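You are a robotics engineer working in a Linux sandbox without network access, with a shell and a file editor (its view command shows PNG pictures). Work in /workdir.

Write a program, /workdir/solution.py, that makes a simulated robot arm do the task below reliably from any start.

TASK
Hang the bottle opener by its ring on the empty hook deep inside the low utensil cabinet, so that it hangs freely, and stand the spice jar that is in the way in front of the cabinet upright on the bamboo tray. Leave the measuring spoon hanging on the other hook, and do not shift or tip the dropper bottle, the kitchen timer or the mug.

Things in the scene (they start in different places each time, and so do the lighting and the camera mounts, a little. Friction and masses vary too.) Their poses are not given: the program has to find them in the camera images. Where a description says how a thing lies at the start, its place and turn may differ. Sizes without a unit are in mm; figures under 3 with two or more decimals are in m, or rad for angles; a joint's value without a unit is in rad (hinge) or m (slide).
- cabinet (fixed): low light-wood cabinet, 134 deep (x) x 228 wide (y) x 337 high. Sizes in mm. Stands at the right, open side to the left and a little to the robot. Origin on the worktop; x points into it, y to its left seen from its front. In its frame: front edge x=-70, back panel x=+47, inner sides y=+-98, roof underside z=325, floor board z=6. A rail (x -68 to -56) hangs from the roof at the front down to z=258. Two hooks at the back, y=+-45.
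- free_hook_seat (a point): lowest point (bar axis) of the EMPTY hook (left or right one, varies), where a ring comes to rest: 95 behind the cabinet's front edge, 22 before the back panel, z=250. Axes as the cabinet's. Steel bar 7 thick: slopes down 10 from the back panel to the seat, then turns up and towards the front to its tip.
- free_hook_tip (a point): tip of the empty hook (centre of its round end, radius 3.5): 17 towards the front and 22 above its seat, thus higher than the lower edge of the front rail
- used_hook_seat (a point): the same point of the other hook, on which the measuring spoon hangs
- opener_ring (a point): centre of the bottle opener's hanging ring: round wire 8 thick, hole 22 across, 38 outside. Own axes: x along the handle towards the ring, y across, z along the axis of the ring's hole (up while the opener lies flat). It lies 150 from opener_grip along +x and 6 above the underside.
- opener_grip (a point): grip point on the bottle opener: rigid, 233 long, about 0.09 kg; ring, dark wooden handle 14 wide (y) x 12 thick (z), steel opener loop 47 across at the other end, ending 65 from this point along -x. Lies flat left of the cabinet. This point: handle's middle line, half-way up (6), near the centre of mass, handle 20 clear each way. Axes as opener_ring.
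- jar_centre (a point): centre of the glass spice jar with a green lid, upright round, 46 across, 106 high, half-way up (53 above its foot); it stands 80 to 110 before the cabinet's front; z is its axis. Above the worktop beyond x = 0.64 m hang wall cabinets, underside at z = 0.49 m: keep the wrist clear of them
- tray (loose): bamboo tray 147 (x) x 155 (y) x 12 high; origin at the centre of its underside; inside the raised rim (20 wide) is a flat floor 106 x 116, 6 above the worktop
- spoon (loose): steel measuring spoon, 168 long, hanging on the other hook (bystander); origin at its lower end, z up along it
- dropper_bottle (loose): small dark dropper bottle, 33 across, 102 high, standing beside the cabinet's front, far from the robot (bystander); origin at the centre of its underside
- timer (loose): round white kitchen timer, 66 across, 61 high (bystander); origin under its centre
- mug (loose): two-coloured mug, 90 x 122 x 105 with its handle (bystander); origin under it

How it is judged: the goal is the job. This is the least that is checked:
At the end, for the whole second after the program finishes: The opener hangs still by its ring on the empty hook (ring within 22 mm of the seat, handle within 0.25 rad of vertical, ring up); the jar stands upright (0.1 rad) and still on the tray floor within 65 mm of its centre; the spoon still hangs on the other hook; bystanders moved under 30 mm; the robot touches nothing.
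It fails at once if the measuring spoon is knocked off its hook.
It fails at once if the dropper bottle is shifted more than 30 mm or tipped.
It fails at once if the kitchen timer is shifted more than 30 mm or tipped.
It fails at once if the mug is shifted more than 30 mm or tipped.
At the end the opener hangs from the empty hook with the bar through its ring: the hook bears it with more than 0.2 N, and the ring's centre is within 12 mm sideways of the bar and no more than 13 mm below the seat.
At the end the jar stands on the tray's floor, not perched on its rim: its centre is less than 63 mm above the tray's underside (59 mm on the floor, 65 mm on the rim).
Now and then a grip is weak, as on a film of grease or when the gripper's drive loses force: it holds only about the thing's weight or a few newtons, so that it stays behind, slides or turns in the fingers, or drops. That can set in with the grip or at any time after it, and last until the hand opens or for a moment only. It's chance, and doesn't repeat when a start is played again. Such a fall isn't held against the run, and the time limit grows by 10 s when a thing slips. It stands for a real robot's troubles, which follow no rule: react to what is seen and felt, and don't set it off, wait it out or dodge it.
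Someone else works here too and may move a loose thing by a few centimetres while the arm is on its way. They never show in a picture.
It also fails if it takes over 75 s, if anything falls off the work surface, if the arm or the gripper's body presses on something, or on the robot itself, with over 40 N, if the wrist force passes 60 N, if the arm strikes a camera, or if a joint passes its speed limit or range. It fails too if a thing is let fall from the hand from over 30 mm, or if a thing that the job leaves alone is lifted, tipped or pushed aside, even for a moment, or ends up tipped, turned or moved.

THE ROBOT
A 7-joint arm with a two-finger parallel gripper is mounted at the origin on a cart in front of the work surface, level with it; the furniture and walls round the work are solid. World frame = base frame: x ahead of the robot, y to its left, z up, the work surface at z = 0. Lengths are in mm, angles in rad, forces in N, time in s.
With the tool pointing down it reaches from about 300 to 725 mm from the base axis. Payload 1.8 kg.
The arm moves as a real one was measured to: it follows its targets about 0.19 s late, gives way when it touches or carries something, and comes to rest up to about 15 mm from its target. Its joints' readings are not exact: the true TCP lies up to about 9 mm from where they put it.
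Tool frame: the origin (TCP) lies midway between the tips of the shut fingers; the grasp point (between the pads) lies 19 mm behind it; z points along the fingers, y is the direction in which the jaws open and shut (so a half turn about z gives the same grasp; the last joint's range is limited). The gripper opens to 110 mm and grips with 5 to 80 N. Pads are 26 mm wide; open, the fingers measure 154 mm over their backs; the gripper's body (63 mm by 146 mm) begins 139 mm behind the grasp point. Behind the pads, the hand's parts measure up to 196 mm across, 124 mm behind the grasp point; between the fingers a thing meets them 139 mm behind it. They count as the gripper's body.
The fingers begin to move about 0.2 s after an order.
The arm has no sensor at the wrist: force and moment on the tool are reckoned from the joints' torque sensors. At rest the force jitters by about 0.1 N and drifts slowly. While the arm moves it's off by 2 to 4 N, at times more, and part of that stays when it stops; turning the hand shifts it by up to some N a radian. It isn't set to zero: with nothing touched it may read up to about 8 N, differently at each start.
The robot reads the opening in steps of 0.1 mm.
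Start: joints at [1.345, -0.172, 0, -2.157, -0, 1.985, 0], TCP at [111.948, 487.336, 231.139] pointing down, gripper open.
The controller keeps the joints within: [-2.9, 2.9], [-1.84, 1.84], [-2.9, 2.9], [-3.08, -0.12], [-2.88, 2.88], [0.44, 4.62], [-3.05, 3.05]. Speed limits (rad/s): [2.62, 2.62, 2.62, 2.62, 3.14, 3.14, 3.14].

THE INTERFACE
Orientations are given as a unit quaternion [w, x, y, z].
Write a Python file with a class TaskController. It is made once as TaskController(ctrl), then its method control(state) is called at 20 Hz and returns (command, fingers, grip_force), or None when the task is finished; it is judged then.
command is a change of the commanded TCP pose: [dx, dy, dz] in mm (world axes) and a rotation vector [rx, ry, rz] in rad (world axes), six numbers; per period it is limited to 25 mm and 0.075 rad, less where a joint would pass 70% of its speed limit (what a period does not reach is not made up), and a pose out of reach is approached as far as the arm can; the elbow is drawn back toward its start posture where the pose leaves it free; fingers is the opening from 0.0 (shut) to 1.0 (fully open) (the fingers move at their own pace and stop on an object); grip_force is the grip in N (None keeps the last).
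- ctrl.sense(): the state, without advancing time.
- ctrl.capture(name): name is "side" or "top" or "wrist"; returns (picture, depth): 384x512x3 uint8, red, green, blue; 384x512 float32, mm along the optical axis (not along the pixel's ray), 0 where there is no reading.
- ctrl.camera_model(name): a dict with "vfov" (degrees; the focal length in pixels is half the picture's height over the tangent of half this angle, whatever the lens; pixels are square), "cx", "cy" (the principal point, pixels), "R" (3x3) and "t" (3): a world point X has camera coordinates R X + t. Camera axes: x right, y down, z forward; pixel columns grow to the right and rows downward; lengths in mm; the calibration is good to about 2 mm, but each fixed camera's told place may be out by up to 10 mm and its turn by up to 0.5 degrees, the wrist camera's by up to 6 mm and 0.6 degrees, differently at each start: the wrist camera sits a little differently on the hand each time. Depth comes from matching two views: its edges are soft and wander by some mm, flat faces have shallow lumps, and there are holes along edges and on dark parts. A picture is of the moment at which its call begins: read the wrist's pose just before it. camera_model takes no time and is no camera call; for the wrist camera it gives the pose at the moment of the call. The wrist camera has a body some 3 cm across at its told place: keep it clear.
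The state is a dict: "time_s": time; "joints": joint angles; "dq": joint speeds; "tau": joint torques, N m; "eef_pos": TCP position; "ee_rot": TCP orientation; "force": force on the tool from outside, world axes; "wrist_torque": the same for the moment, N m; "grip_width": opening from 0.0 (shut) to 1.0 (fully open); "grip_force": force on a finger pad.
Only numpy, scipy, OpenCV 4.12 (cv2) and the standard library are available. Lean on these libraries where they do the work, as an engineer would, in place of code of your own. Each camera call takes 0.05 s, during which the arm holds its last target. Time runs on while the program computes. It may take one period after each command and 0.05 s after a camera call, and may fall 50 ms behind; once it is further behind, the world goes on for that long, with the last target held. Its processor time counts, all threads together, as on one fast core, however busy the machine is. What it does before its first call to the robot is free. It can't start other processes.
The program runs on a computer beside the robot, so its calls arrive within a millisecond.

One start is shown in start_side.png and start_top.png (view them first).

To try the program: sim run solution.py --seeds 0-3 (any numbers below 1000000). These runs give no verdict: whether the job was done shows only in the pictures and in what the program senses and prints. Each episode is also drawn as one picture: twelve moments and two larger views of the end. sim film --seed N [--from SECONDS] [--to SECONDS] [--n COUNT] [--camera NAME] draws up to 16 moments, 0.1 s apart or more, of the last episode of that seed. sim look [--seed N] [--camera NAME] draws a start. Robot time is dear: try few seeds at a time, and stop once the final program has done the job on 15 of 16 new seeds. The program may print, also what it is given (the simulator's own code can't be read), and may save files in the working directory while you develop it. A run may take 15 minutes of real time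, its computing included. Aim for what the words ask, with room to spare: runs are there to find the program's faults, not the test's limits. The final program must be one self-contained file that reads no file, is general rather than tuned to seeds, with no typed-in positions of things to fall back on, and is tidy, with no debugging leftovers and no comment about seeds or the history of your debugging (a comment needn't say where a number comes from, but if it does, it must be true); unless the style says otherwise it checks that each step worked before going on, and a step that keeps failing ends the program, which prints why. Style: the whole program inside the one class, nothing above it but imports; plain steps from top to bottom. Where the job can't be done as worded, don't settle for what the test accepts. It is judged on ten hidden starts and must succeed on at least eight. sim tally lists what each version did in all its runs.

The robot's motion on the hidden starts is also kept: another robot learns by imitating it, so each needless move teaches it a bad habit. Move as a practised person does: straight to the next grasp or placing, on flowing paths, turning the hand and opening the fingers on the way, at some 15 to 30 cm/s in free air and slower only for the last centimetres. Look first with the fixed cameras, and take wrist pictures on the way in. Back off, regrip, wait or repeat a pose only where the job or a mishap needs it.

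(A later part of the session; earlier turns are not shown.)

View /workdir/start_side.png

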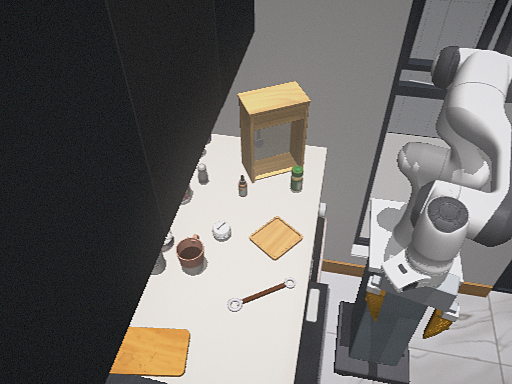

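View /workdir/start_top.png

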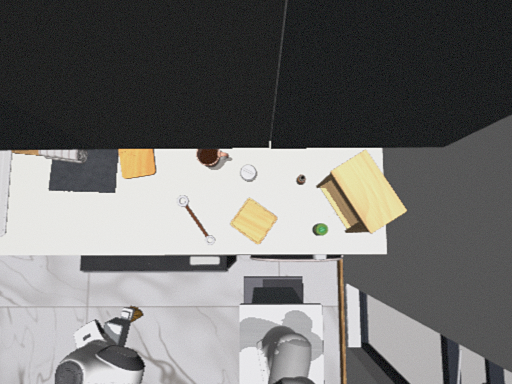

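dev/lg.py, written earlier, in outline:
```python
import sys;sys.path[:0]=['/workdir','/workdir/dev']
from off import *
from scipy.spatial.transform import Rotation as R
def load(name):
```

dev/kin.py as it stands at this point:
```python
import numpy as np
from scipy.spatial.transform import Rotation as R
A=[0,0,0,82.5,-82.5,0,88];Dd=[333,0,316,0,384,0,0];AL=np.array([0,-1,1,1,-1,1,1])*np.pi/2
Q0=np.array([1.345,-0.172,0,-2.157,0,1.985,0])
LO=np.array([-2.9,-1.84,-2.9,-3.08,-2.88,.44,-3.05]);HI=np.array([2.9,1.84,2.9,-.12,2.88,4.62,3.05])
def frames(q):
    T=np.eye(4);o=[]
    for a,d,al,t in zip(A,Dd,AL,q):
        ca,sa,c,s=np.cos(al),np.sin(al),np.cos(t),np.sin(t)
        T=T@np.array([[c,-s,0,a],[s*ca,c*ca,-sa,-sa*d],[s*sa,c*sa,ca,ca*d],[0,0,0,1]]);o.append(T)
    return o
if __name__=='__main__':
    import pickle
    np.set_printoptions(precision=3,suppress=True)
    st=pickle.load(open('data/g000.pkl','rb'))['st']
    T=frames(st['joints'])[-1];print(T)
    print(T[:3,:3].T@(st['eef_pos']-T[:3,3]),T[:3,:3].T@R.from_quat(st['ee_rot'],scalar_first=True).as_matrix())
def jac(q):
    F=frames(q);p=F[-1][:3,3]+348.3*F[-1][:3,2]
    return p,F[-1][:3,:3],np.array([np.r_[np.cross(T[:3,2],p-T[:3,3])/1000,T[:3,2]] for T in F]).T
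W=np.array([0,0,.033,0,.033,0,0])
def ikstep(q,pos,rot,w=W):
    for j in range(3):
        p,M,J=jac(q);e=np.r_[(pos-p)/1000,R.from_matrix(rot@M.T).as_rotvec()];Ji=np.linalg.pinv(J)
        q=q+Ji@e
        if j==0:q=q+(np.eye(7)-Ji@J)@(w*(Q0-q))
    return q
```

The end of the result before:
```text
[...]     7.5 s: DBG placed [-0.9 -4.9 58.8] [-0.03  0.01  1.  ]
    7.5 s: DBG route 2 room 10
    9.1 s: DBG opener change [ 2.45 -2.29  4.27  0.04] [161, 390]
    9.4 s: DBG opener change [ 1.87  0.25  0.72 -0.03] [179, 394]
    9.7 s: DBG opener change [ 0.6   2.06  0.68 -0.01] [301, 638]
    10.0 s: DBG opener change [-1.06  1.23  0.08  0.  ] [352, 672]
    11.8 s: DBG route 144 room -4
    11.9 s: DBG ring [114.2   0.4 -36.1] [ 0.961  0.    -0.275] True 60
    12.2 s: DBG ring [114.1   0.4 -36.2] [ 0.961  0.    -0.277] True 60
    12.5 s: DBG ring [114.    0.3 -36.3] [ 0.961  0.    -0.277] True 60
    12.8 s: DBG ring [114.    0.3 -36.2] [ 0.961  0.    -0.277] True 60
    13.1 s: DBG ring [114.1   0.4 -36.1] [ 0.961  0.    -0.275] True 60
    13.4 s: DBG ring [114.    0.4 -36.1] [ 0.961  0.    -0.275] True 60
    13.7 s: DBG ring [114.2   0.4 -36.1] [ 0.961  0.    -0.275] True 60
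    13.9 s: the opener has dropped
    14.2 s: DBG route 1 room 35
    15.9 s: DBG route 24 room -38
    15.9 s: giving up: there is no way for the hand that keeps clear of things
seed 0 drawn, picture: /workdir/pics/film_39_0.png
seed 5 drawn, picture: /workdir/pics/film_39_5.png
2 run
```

```bash
cd /workdir; ls -la logs; python3 dev/lg.py s 17468801 14.5 22 2; python3 dev/lg.py s 17468833 13.3 14.3 1; python3 dev/lg.py d 17468801 14.3 23 8; cp dev/a.png dev/b.png; python3 dev/lg.py p 17468833 13 16 8; sim film --seed 5 --from 13.3 --to 15.9 --n 12 --camera side
```

View /workdir/dev/b.png

View /workdir/dev/a.png

```text
total 246384
drwxr-xr-x 2 agent agent     4096 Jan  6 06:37 .
drwxr-xr-x 6 agent agent     4096 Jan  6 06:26 ..
-rw-r--r-- 1 agent agent 20820843 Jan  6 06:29 16941664.pkl
-rw-r--r-- 1 agent agent 15279921 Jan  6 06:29 16942072.pkl
-rw-r--r-- 1 agent agent 31980640 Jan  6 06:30 16990173.pkl
-rw-r--r-- 1 agent agent 54255052 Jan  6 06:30 16990458.pkl
-rw-r--r-- 1 agent agent 67108864 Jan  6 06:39 17468801.pkl
-rw-r--r-- 1 agent agent 44606140 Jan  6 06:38 17468833.pkl
-rw-r--r-- 1 agent agent 18218712 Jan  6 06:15 ex1.pkl
14.50 [484.5 -20.6 123.9] e [ 0.1 -1.3 -0.8] tr [-1.  1.  3.] F [ 0.7 -6.9 -0.2] q7 2.26 w 10.5 g 60 [-120.5   -3.8  217.7]
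14.60 [487.7 -37.9 125.5] e [ 0.4 -1.9  1.4] tr [-1.  1.  3.] F [ 1.6 -8.1 -1.3] q7 2.26 w 10.5 g 60 [-104.2   -4.8  220.1]
14.75 [495.  -65.2 125.2] e [ 2.7 -3.4  0.8] tr [-1.  1.  3.] F [ 1.6 -8.9 -1.8] q7 2.26 w 10.5 g 60 [-77.8  -3.  220.6]
14.85 [498.3 -82.1 125.1] e [ 1.1 -1.9 -0.9] tr [-2.  2.  3.] F [ 1.4 -8.1 -1.7] q7 2.25 w 10.5 g 60 [-61.4  -2.9 220.9]
15.00 [ 503.  -104.8  129.1] e [-0.9 -1.7 -1.1] tr [-1.  2.  3.] F [ 0.6 -8.2 -2. ] q7 2.24 w 10.5 g 60 [-40.   -1.5 225.9]
15.10 [ 504.5 -113.8  133.8] e [-1.6 -1.5 -0.9] tr [-1.  2.  3.] F [ 0.4 -8.6 -1. ] q7 2.23 w 10.5 g 60 [-31.6  -1.6 231. ]
15.20 [ 507.3 -117.6  140.4] e [ 0.5  0.1 -1.3] tr [-1.  2.  4.] F [ 1.  -9.1 -0.6] q7 2.22 w 10.5 g 60 [-27.9   0.5 237.8]
15.35 [ 512.1 -120.6  152.8] e [ 4.8  4.  -3.1] tr [-2.  2.  4.] F [ 1.2 -8.5 -2.3] q7 2.21 w 10.5 g 60 [-24.8   4.8 250.3]
15.45 [ 512.4 -124.5  161.4] e [ 4.7  4.8 -4.2] tr [-3.  1.  5.] F [ 1.4 -7.2 -1.8] q7 2.19 w 10.5 g 60 [-21.7   4.6 259.4]
15.60 [ 509.6 -132.3  174.2] e [ 1.5  2.8 -3.3] tr [-3.  0.  5.] F [ 2.  -8.6 -1.1] q7 2.18 w 10.5 g 60 [-16.9   1.  272.9]
15.70 [ 509.2 -134.6  179.3] e [ 1.   2.5 -2.2] tr [-3. -1.  6.] F [ 2.9 -7.  -0.6] q7 2.17 w 10.5 g 60 [-15.3   0.3 278.4]
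15.80 [ 509.5 -135.2  181.5] e [ 1.3  2.7 -1.4] tr [-4. -1.  7.] F [ 2.2 -7.  -1.9] q7 2.17 w 10.5 g 60 [-14.8   0.6 280.6]
15.95 [ 509.  -135.9  182.1] e [ 0.9  2.3 -0.9] tr [-4. -2.  7.] F [ 1.6 -6.3 -1.7] q7 2.17 w 10.5 g 60 [-15.5   0.3 281.5]
16.05 [ 508.7 -136.3  182.4] e [ 0.4  2.  -0.8] tr [-4. -3.  7.] F [ 1.5 -6.5 -1.5] q7 2.17 w 10.5 g 60 [-15.3  -0.  281.8]
16.15 [ 508.5 -136.9  182.5] e [ 0.2  1.5 -0.8] tr [-4. -3.  7.] F [ 1.5 -6.4 -1.7] q7 2.17 w 10.5 g 60 [-14.8  -0.1 282. ]
16.25 [ 508.2 -138.   182.6] e [-0.1  0.4 -0.7] tr [-4. -3.  7.] F [ 1.6 -6.7 -0.5] q7 2.16 w 10.5 g 60 [-13.8  -0.5 282.1]
16.35 [ 507.7 -140.1  182.6] e [-0.9 -0.8 -0.3] tr [-4. -3.  8.] F [-0.  -7.2  0.1] q7 2.16 w 10.5 g 60 [-11.9  -1.2 282.2]
16.45 [ 506.9 -143.   182.7] e [-2.1 -1.7  0.8] tr [-4. -3.  7.] F [ 2.1 -6.9 -1.1] q7 2.16 w 10.5 g 60 [ -9.2  -2.4 282.2]
16.55 [ 506.2 -146.8  183. ] e [-3.5 -2.4  3. ] tr [-3. -2.  7.] F [ 2.4 -6.3 -0.9] q7 2.15 w 10.5 g 60 [ -5.7  -3.8 282.6]
16.65 [ 505.9 -151.1  183.4] e [-4.5 -3.   5.7] tr [-2. -2.  6.] F [ 1.  -6.2 -0.9] q7 2.15 w 10.5 g 60 [ -1.8  -4.8 283.1]
16.75 [ 507.3 -154.6  182. ] e [-3.9 -2.6  6.5] tr [-1. -1.  4.] F [ 0.5 -6.7 -0.6] q7 2.15 w 10.5 g 60 [  1.8  -4.2 281.6]
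16.85 [ 509.1 -157.7  178.5] e [-2.8 -1.9  5.4] tr [-0. -1.  3.] F [ 1.1 -7.1  0.7] q7 2.15 w 10.5 g 60 [  5.3  -2.8 278. ]
16.95 [ 510.3 -161.4  174.2] e [-2.4 -1.9  3.6] tr [ 0. -0.  2.] F [ 1.3 -9.2 -0.9] q7 2.15 w 10.5 g 60 [  8.9  -1.6 273.7]
17.05 [ 510.9 -165.4  170.2] e [-2.5 -2.4  2.3] tr [1. 0. 1.] F [ 1.7 -7.3  1.4] q7 2.15 w 10.5 g 60 [ 12.2  -1.  270. ]
17.15 [ 511.7 -168.9  166.9] e [-2.4 -2.5  1.8] tr [1. 1. 1.] F [ 0.8 -7.7  0.4] q7 2.17 w 10.5 g 60 [ 14.7  -0.9 267.2]
17.25 [ 512.8 -171.6  164. ] e [-2.  -1.8  1.8] tr [2. 1. 1.] F [ 0.5 -8.1 -0.2] q7 2.19 w 10.5 g 60 [ 16.   -0.7 264.9]
17.35 [ 514.3 -173.9  161.1] e [-1.2 -0.7  1.8] tr [2. 1. 0.] F [ 1.4 -8.3  0.4] q7 2.22 w 10.5 g 60 [ 17.   -0.1 262.7]
17.45 [ 516.1 -176.4  158.1] e [-0.1  0.2  1.5] tr [ 2.  1. -0.] F [-0.1 -9.6  0. ] q7 2.24 w 10.5 g 60 [ 18.    0.7 260.3]
17.55 [ 518.1 -179.2  154.4] e [1.1 1.1 0.2] tr [ 2.  1. -0.] F [ 0.4 -8.4 -0.7] q7 2.27 w 10.5 g 60 [ 19.1   1.7 257.4]
17.65 [ 519.8 -182.3  150.4] e [ 2.   2.  -1.9] tr [2. 1. 0.] F [ 0.6 -8.2 -1.2] q7 2.30 w 10.5 g 60 [ 20.1   2.4 254.2]
17.75 [ 519.3 -187.   147.6] e [ 0.7  1.4 -3.1] tr [2. 1. 1.] F [ 0.2 -5.6  0.6] q7 2.34 w 10.5 g 60 [ 21.5   1.1 252.4]
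17.85 [ 517.9 -192.5  145.8] e [-1.6  0.1 -3.4] tr [2. 1. 1.] F [ 1.2 -5.4 -0.2] q7 2.37 w 10.5 g 60 [ 22.6  -1.2 251.9]
17.95 [ 516.9 -197.6  144.4] e [-3.4 -0.7 -3.5] tr [2. 1. 2.] F [ 2.1 -6.6  1.4] q7 2.41 w 10.5 g 60 [ 23.6  -3.1 251.5]
18.05 [ 516.7 -202.2  143.2] e [-4.4 -1.1 -3.3] tr [3. 1. 2.] F [ 2.4 -5.9  1.6] q7 2.44 w 10.5 g 60 [ 24.3  -4.1 251.3]
18.15 [ 517.7 -206.5  142.9] e [-4.2 -1.1 -2.5] tr [3. 1. 3.] F [ 1.7 -5.9  0.4] q7 2.47 w 10.5 g 60 [ 24.8  -4.1 251.7]
18.25 [ 519.4 -210.4  143. ] e [-3.4 -0.7 -1.5] tr [4. 1. 3.] F [-0.1 -6.6  0.4] q7 2.50 w 10.5 g 60 [ 25.   -3.2 252.4]
18.35 [ 521.2 -214.   142.8] e [-2.4  0.1 -0.8] tr [4. 1. 3.] F [ 0.7 -7.2  0.3] q7 2.53 w 10.5 g 60 [ 24.9  -2.2 252.7]
18.45 [ 522.6 -217.5  142.1] e [-1.9  0.9 -0.8] tr [5. 1. 3.] F [ 1.  -6.2  2.3] q7 2.56 w 10.5 g 60 [ 24.6  -1.5 252.3]
18.55 [ 523.6 -221.3  140.7] e [-1.7  1.4 -1.5] tr [5. 1. 3.] F [ 0.9 -5.1  2. ] q7 2.58 w 10.5 g 60 [ 24.9  -1.3 251.2]
18.65 [ 524.3 -225.2  139.1] e [-1.7  1.4 -2.7] tr [6. 0. 4.] F [ 0.3 -4.6  0.9] q7 2.60 w 10.5 g 60 [ 25.7  -1.2 249.7]
18.75 [ 525.3 -228.2  137.7] e [-1.3  1.1 -3.8] tr [6. 0. 5.] F [-0.4 -5.4  0. ] q7 2.62 w 10.5 g 60 [ 26.6  -0.8 248.3]
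18.85 [ 526.5 -230.   137.5] e [-0.3  0.6 -4. ] tr [ 6. -0.  6.] F [ 0.8 -5.8  0.5] q7 2.63 w 10.5 g 60 [ 27.2  -0.  248. ]
18.95 [ 527.7 -230.6  138.4] e [ 0.8  0.2 -3.1] tr [ 6. -0.  7.] F [ 1.8 -6.6  0.3] q7 2.63 w 10.5 g 60 [ 27.2   0.9 248.9]
19.05 [ 528.5 -230.6  139.6] e [ 1.6  0.2 -1.5] tr [ 6. -0.  8.] F [ 2.1 -6.8  0.6] q7 2.63 w 10.5 g 60 [ 26.9   1.5 250.1]
19.15 [ 528.7 -230.4  140. ] e [1.8 0.5 0.1] tr [ 5. -0.  8.] F [ 2.  -6.3  0.6] q7 2.63 w 10.5 g 60 [ 26.5   1.7 250.5]
19.25 [ 528.5 -230.4  139.6] e [1.6 0.6 1.8] tr [ 5. -0.  7.] F [ 2.  -5.6  1.1] q7 2.63 w 10.5 g 60 [ 26.4   1.4 250.1]
19.35 [ 527.6 -231.   137.8] e [0.6 0.2 2.7] tr [ 4. -1.  7.] F [ 0.6 -6.3  0.6] q7 2.64 w 10.5 g 60 [ 26.5   0.5 248.3]
19.45 [ 526.3 -231.7  134.7] e [-0.9 -0.3  2.7] tr [ 4. -1.  6.] F [ 1.7 -5.8  1.5] q7 2.65 w 10.5 g 60 [ 26.6  -0.9 245.3]
19.55 [ 525.1 -232.2  131.5] e [-2.1 -0.7  2.4] tr [ 5. -0.  5.] F [ 2.  -4.5  3.2] q7 2.65 w 10.5 g 60 [ 26.6  -2.  242. ]
19.70 [ 527.  -231.9  130.2] e [ 0.8  0.3 -0.1] tr [ 5. -0.  5.] F [ 0.9 -4.4  4.7] q7 2.66 w 10.5 g 60 [ 25.1  -0.2 241.2]
19.80 [ 528.  -231.6  130.3] e [1.7 0.5 0. ] tr [ 5. -0.  5.] F [ 0.8 -4.3  3.7] q7 2.66 w 10.5 g 60 [ 24.8   0.5 241.3]
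19.90 [ 528.  -232.   130.7] e [1.8 0.1 0.5] tr [ 5. -0.  5.] F [ 0.9 -4.4  3.1] q7 2.66 w 10.5 g 60 [ 25.1   0.5 241.7]
20.00 [ 527.8 -233.   131.3] e [ 1.5 -0.9  1. ] tr [ 5. -0.  5.] F [ 0.9 -4.5  3.1] q7 2.66 w 25.6 g 0 [ 25.9   0.1 242.2]
20.10 [ 528.9 -232.9  132. ] e [ 2.6 -0.8  1.8] tr [4. 0. 4.] F [ 1.3 -4.   2.8] q7 2.66 w 28.6 g 0 [ 25.9   0.9 243. ]
20.20 [ 529.2 -232.9  132.6] e [ 2.9 -0.7  2.3] tr [4. 0. 4.] F [ 1.1 -4.4  2.5] q7 2.66 w 29.0 g 0 [ 25.8   1.2 243.5]
20.30 [ 529.7 -232.1  132.8] e [ 3.5 -0.4  2.4] tr [3. 1. 3.] F [ 0.6 -5.6  2.4] q7 2.66 w 29.0 g 0 [ 25.    1.8 243.8]
20.40 [ 530.9 -228.2  133. ] e [ 5.4 -0.4  1.4] tr [2. 1. 3.] F [ 1.2 -7.7  2.6] q7 2.66 w 29.0 g 0 [ 21.6   3.5 243.9]
20.50 [ 530.9 -219.5  132.6] e [ 7.2 -0.4 -1.7] tr [2. 1. 3.] F [ 2.  -7.8  1.3] q7 2.66 w 29.0 g 0 [ 14.1   4.5 243.7]
20.60 [ 529.4 -205.8  134.6] e [ 8.3 -0.2 -4. ] tr [1. 1. 3.] F [ 1.7 -6.9  1.9] q7 2.66 w 29.0 g 0 [  1.2   5.1 245.8]
20.70 [ 526.3 -188.9  140.5] e [ 8.4  1.  -3. ] tr [1. 1. 4.] F [ 1.5 -6.4  1.7] q7 2.65 w 29.0 g 0 [-16.1   5.4 251.9]
20.80 [ 522.6 -170.6  147.5] e [ 7.7  3.4 -1. ] tr [-0.  0.  4.] F [ 0.2 -6.5  1.6] q7 2.64 w 29.0 g 0 [-35.1   5.3 259.1]
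20.90 [ 518.6 -153.4  153.3] e [ 6.9  4.7 -0.2] tr [-1. -0.  4.] F [ 0.  -5.8  0.8] q7 2.63 w 29.0 g 0 [-52.7   4.8 265.1]
21.00 [ 515.  -140.4  157.4] e [ 6.1  3.6 -0.5] tr [-2. -1.  4.] F [ 1.  -5.1  2.9] q7 2.63 w 29.0 g 0 [-65.9   3.8 269.4]
21.10 [ 512.2 -133.1  159.9] e [ 5.2  1.3 -1. ] tr [-4. -1.  4.] F [ 1.  -5.6  2.3] q7 2.62 w 29.0 g 0 [-73.3   2.6 272. ]
21.20 [ 510.  -130.9  161. ] e [ 3.9 -1.  -1.4] tr [-5. -1.  4.] F [ 0.8 -5.7  3. ] q7 2.62 w 29.0 g 0 [-75.7   1.3 273.2]
21.30 [ 508.2 -131.1  161.1] e [ 2.3 -2.1 -1.5] tr [-6. -1.  5.] F [ 0.7 -5.1  2.4] q7 2.61 w 29.0 g 0 [-75.7  -0.1 273.3]
21.50 [ 506.2 -130.8  160.9] e [ 0.3 -1.8 -1.8] tr [-6. -0.  5.] F [ 1.6 -4.8  2.2] q7 2.61 w 29.0 g 0 [-76.3  -1.5 273.1]
21.70 [ 506.4 -129.6  161.3] e [ 0.4 -0.6 -1.4] tr [-6.  0.  6.] F [ 1.5 -5.3  1.2] q7 2.61 w 29.0 g 0 [-77.5  -1.1 273.5]
21.90 [ 506.2 -129.9  161.8] e [ 0.3 -0.9 -0.9] tr [-6.  0.  6.] F [ 1.8 -5.1  1.7] q7 2.61 w 29.0 g 0 [-77.2  -1.3 274. ]
13.30 [480.7 307.5 169.6] e [ 6.3 -5.1 -3.8] tr [1. 2. 4.] F [ 3.7 -7.3 -2.1] q7 2.01 w 10.8 g 60 [-322.3 -105.   198.8]
13.40 [493.1 285.3 173.2] e [ 5.3 -4.1 -2.5] tr [1. 2. 4.] F [ 1.8 -7.3 -1.6] q7 1.96 w 10.8 g 60 [-300.6  -90.6  203.8]
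13.45 [499.  274.8 175.2] e [ 4.5 -2.9 -1.5] tr [1. 2. 4.] F [ 3.4 -8.3 -2.7] q7 1.93 w 10.8 g 60 [-290.4  -83.9  206.5]
13.50 [504.3 265.5 177.1] e [ 3.3 -0.5 -0.6] tr [1. 2. 4.] F [ 2.5 -6.8 -2.3] q7 1.91 w 10.8 g 60 [-281.3  -78.1  208.8]
13.55 [509.4 255.7 178.8] e [1.9 1.5 0.1] tr [1. 2. 4.] F [ 2.4 -5.9 -2. ] q7 1.89 w 10.8 g 60 [-271.8  -72.   211.2]
13.60 [514.8 244.6 180.3] e [0.9 2.1 0.8] tr [1. 2. 4.] F [ 3.  -5.2 -1.5] q7 1.87 w 10.8 g 60 [-261.   -65.6  213.5]
13.70 [527.2 218.9 183. ] e [0.7 0.1 1.9] tr [1. 2. 4.] F [ 2.5 -5.5 -2.4] q7 1.81 w 10.8 g 60 [-235.9  -51.5  217.8]
13.75 [533.8 205.5 184. ] e [ 1.  -1.6  2.2] tr [1. 2. 4.] F [ 4.6 -8.5 -1. ] q7 1.79 w 10.8 g 60 [-222.7  -44.3  219.4]
13.80 [539.9 193.1 184.6] e [ 0.9 -2.1  2.1] tr [1. 2. 4.] F [ 3.7 -6.4 -1.8] q7 1.76 w 8.8 g 34 [-210.5  -37.8  220.6]
13.85 [545.8 181.1 185. ] e [ 0.7 -2.1  1.9] tr [1. 2. 4.] F [ 3.2 -8.4 -0.9] q7 1.74 w 11.8 g 8 [-198.9  -31.1  221.7]
13.90 [551.7 168.8 185.1] e [-17.8  41.4   2.9] tr [1. 2. 4.] F [ 3.2 -7.7 -1.1] q7 1.71 w 5.2 g 60 [-187.   -24.5  222.7]
13.95 [557.3 156.8 184.8] e [-12.2  29.4   2.6] tr [1. 2. 4.] F [ 2.3 -7.3 -0.5] q7 1.70 w 4.2 g 60 [-175.5  -18.3  223.6]
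14.00 [562.3 145.8 184.3] e [-7.1 18.3  2.1] tr [1. 2. 4.] F [ 4.2 -7.6  0.3] q7 1.68 w 4.2 g 60 [-164.9  -12.9  224.2]
14.05 [566.1 137.3 183.4] e [-3.3  9.8  1.2] tr [1. 2. 4.] F [ 3.9 -9.8 -1.7] q7 1.67 w 4.2 g 60 [-156.8   -8.9  224.2]
14.10 [568.5 132.  182.5] e [-0.9  4.5  0.3] tr [1. 2. 4.] F [ 3.  -7.4 -1.7] q7 1.66 w 4.2 g 60 [-151.7   -6.3  223.8]
14.15 [569.8 129.4 181.7] e [ 0.3  2.  -0.5] tr [1. 2. 4.] F [ 3.2 -7.7 -1.5] q7 1.66 w 13.5 g 0 [-149.3   -4.8  223.3]
14.25 [570.7 128.7 181.6] e [ 1.3  1.3 -0.6] tr [0. 1. 4.] F [ 3.2 -6.4 -1. ] q7 1.65 w 43.1 g 0 [-148.9   -3.2  223.8]
14.30 [570.8 129.  182.1] e [ 1.4  1.6 -0.1] tr [0. 1. 4.] F [ 3.5 -6.8 -1.9] q7 1.65 w 47.5 g 0 [-149.4   -2.7  224.6]
picture: /workdir/pics/part_0_5.png
```

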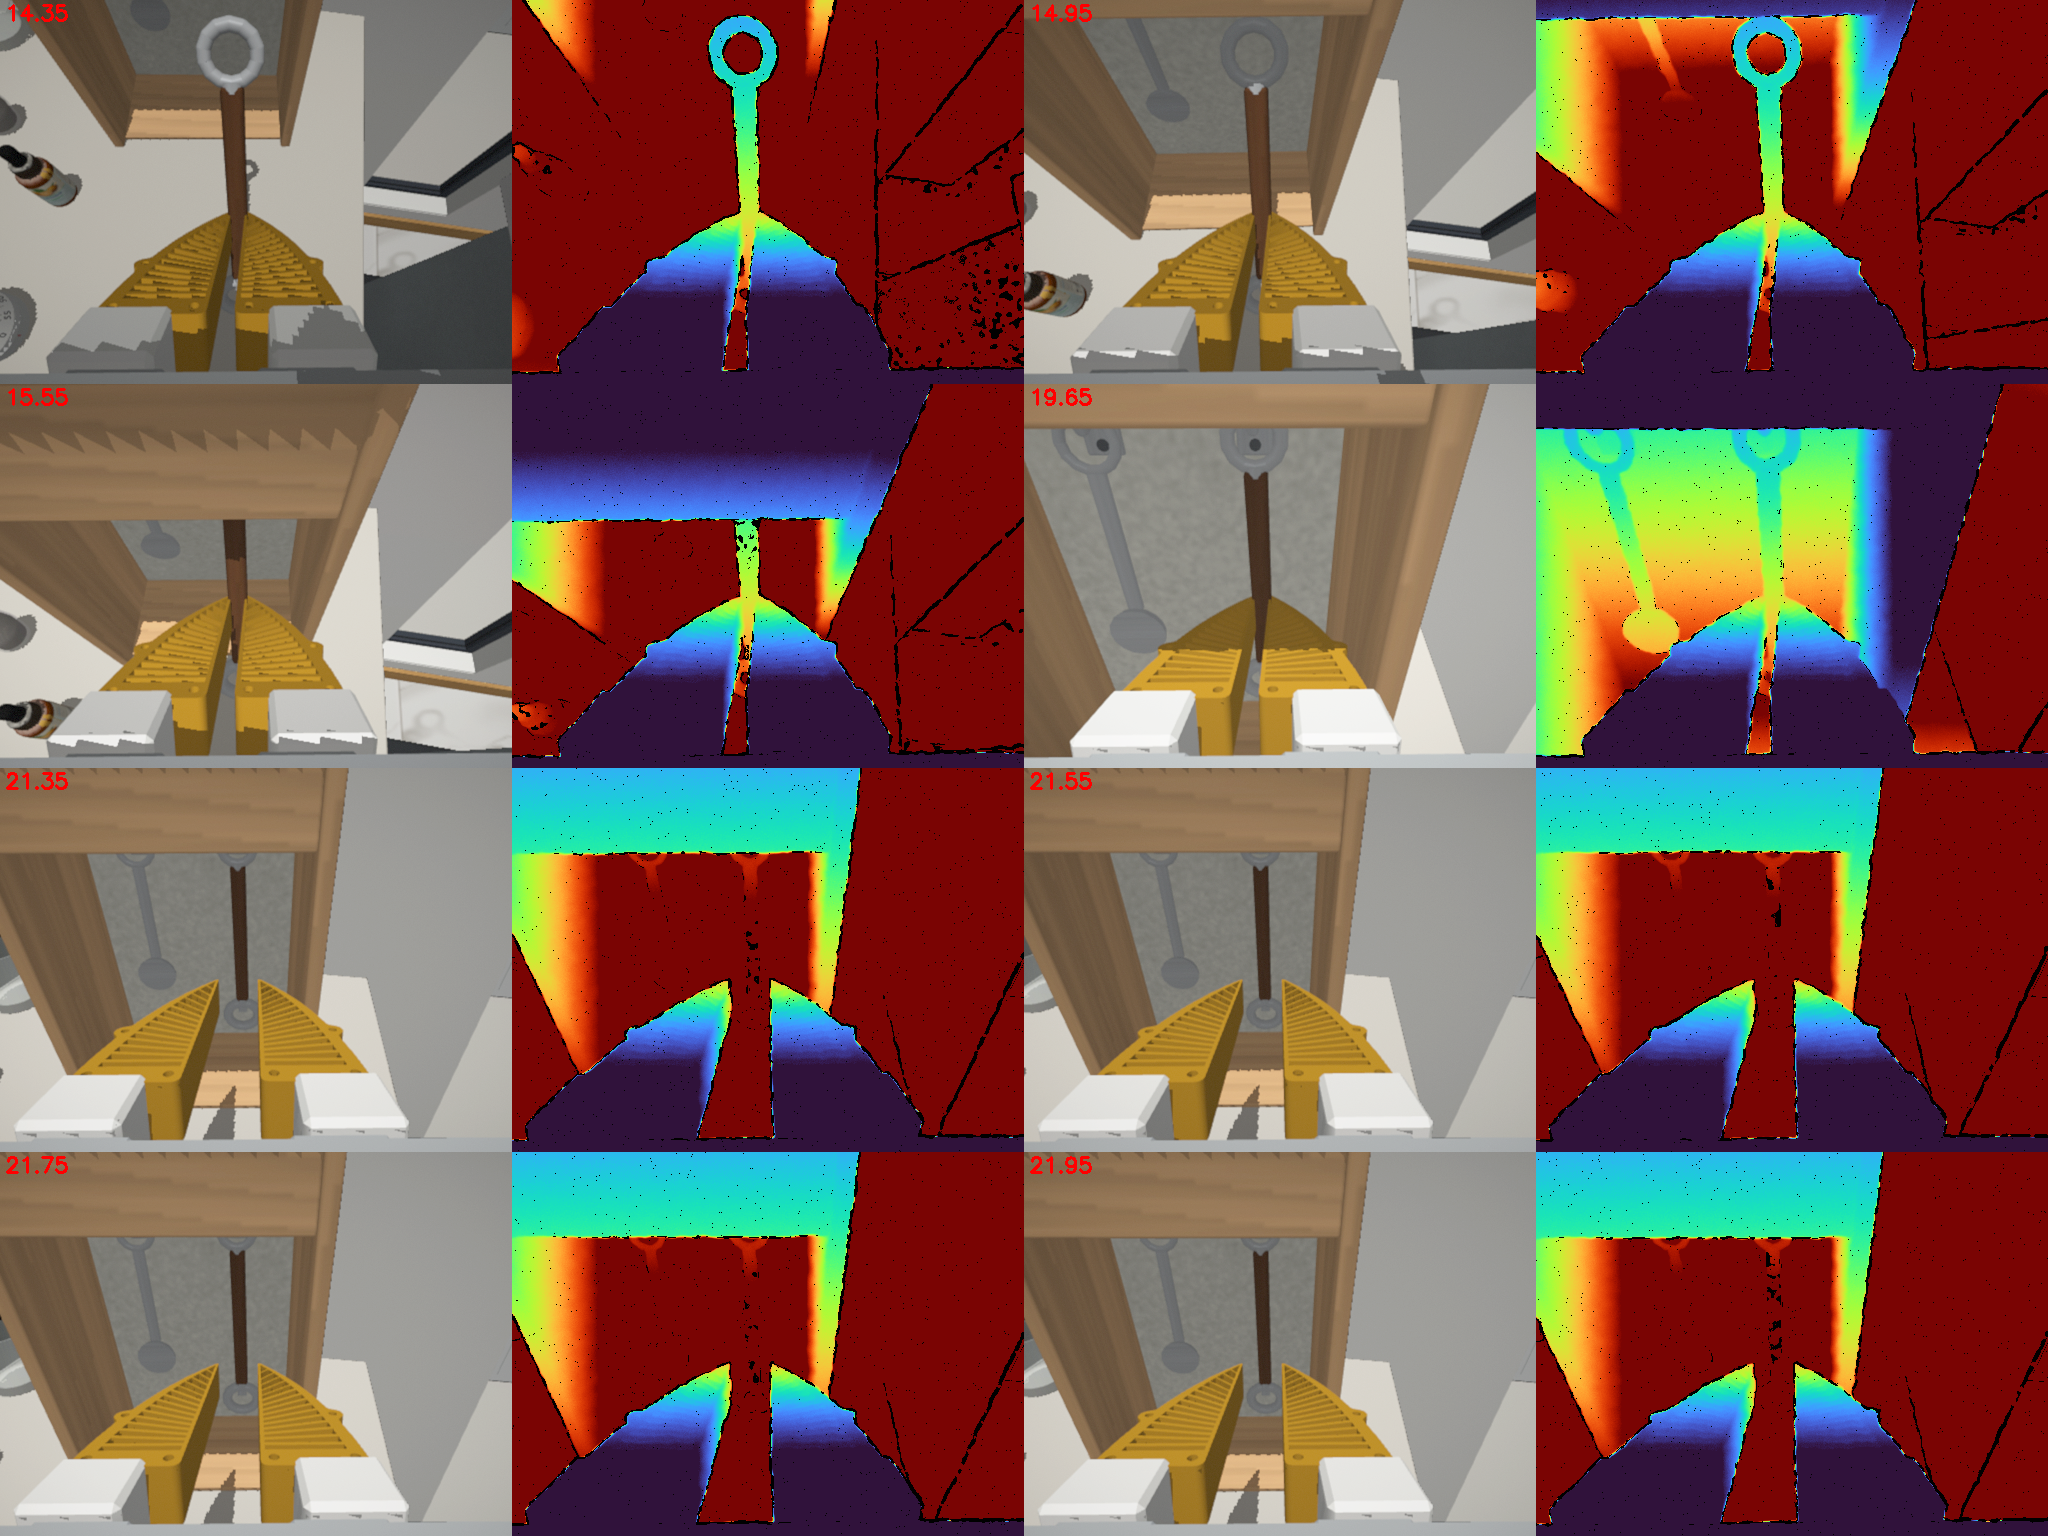

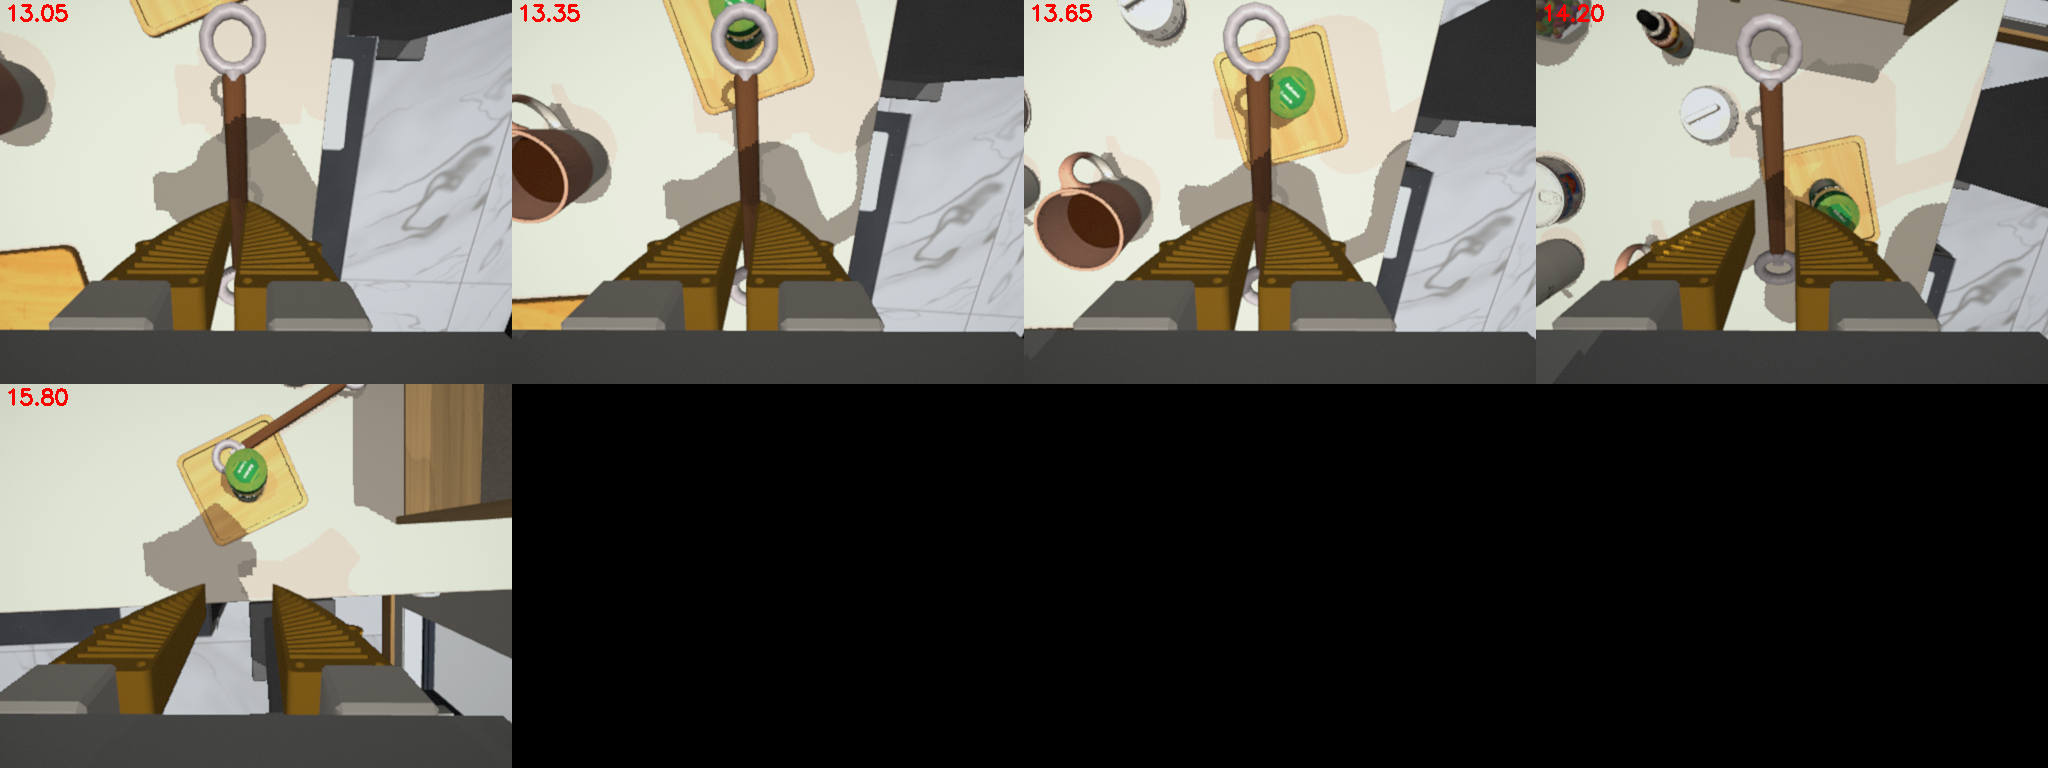

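```bash
cd /workdir; cat > dev/p11.py <<'E'
import sys;sys.path.insert(0,'dev')
from lg import *
from kin import *
from scipy.optimize import least_squares
S,P=load('17468801');c=ctl(S,P,19.65);v=c.look('wrist');Q=c.in_cabinet(v.points[c.firm(v,5)])
a=np.zeros((700,1800,3),'u1')
for k,(y,w) in enumerate(((45,3),(-45,3))):
    q=Q[(abs(Q[:,1]-y)<w)&(Q[:,0]>-5)&(Q[:,0]<55)&(Q[:,2]>205)&(Q[:,2]<275)]
    for p in q: cv2.circle(a,(int(k*900+100+p[0]*10),int((275-p[2])*10)),2,(255,255,255),-1)
    cv2.polylines(a,[np.array([[k*900+100+x*10,(275-z)*10] for x,z in((47,260),(25,250),(8,272))])],False,(0,0,255))
cv2.imwrite('dev/a.png',a)
# friction
data=[]
for n in('17468801','17468833','16990458','16990173'):
    S,P=load(n);S=[s for s in S if s[1] is not None]
    t=np.array([s[0]['time_s'] for s in S]);X=np.array([s[0]['eef_pos'] for s in S]);Rm=R.from_quat([s[0]['ee_rot'] for s in S],scalar_first=True)
    C=X[0]+np.cumsum([s[1][0][:3] for s in S],0);r=Rm[0];CR=[]
    for s in S: r=R.from_rotvec(s[1][0][3:])*r;CR.append(r)
    CR=R.concatenate(CR);q=np.array([s[0]['joints'] for s in S]);dq=np.array([s[0]['dq'] for s in S])
    J=np.array([jac(x)[2] for x in q]);ddq=np.gradient(dq,t,axis=0)
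    E=np.c_[(C[:-1]-X[1:])/1000,(CR[:-1]*Rm[1:].inv()).as_rotvec()];ok=(np.diff(t)<.06)&(abs(dq[1:]).max(1)<.5)&(abs(ddq[1:]).max(1)<1.0)
    data.append((E[ok],J[1:][ok],dq[1:][ok],ddq[1:][ok]))
Wt=np.array([1000]*3+[200]*3)
def pred(x,k,full):
    E,J,dq,ddq=data[k];f=x[7:14]*np.tanh(dq/.012)+x[23+7*k:30+7*k]
    if full:
        K=np.diag([40,30,50,25,35,25,10]*np.exp(x[14:21]))+J.transpose(0,2,1)@np.diag(np.repeat([750,15]*np.exp(x[21:23]),3))@J
        f=np.linalg.solve(K,f[...,None]*50)[...,0]
    return (J@(x[:7]*dq+f)[...,None])[...,0]
for full in(0,1):
    x0=np.r_[[.2]*7,[.005]*7,np.zeros(9+28)]
    r=least_squares(lambda x:np.r_[np.concatenate([((pred(x,k,full)-data[k][0])*Wt).ravel() for k in range(4)]),3*x[14:23],100*x[23:]],x0,max_nfev=20)
    print(full,r.x[:7],r.x[7:14]*1000,r.x[14:23],(r.x[23:]*1000).reshape(4,7).round(1),np.vstack([(pred(r.x,k,full)-data[k][0])*Wt for k in range(4)]).std(0))
print('lag only',np.vstack([((J@(.22*dq)[...,None])[...,0]-E)*Wt for E,J,dq,_ in data]).std(0),[len(d[0]) for d in data])
E
python3 dev/p11.py
```

View /workdir/dev/a.png

```text
0 [0.169 0.177 0.159 0.21  0.209 0.192 0.195] [ 3.011  6.002  3.403  2.805 13.143 14.043 12.667] [-0. -0.  0. -0. -0. -0.  0.  0. -0.] [[ -2.3  -9.    4.9  -4.   -0.7  -0.4  -0.3]
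 [-17.4  -8.2  18.9  -2.7  -0.2  -2.1   0.3]
 [ 14.7  -9.4 -12.7  -5.8   6.4   0.2   0.1]
 [  2.8 -13.2  -0.1 -14.7  -3.4  11.1   2.2]] [3.691 3.8   5.22  2.033 1.672 1.597]
1 [0.154 0.143 0.154 0.17  0.201 0.159 0.18 ] [12.139 12.886 18.791  5.452 54.373 25.769  0.326] [ 0.779 -0.627  0.865 -1.338  1.393  0.59  -3.311 -1.775 -2.567] [[-13.2  -8.9  25.8   3.1  -8.   -1.7  -0. ]
 [-20.1  -8.2  34.6   2.9  -1.1  -2.3   0. ]
 [ 28.1  -9.  -28.5   1.6  15.7  -2.9   0.1]
 [ 22.2  -6.5 -13.5   0.8   6.3   1.7  -0. ]] [2.898 3.664 5.249 1.818 1.475 1.446]
lag only [4.274 5.121 5.68  2.965 2.16  2.109] [194, 89, 143, 81]
```

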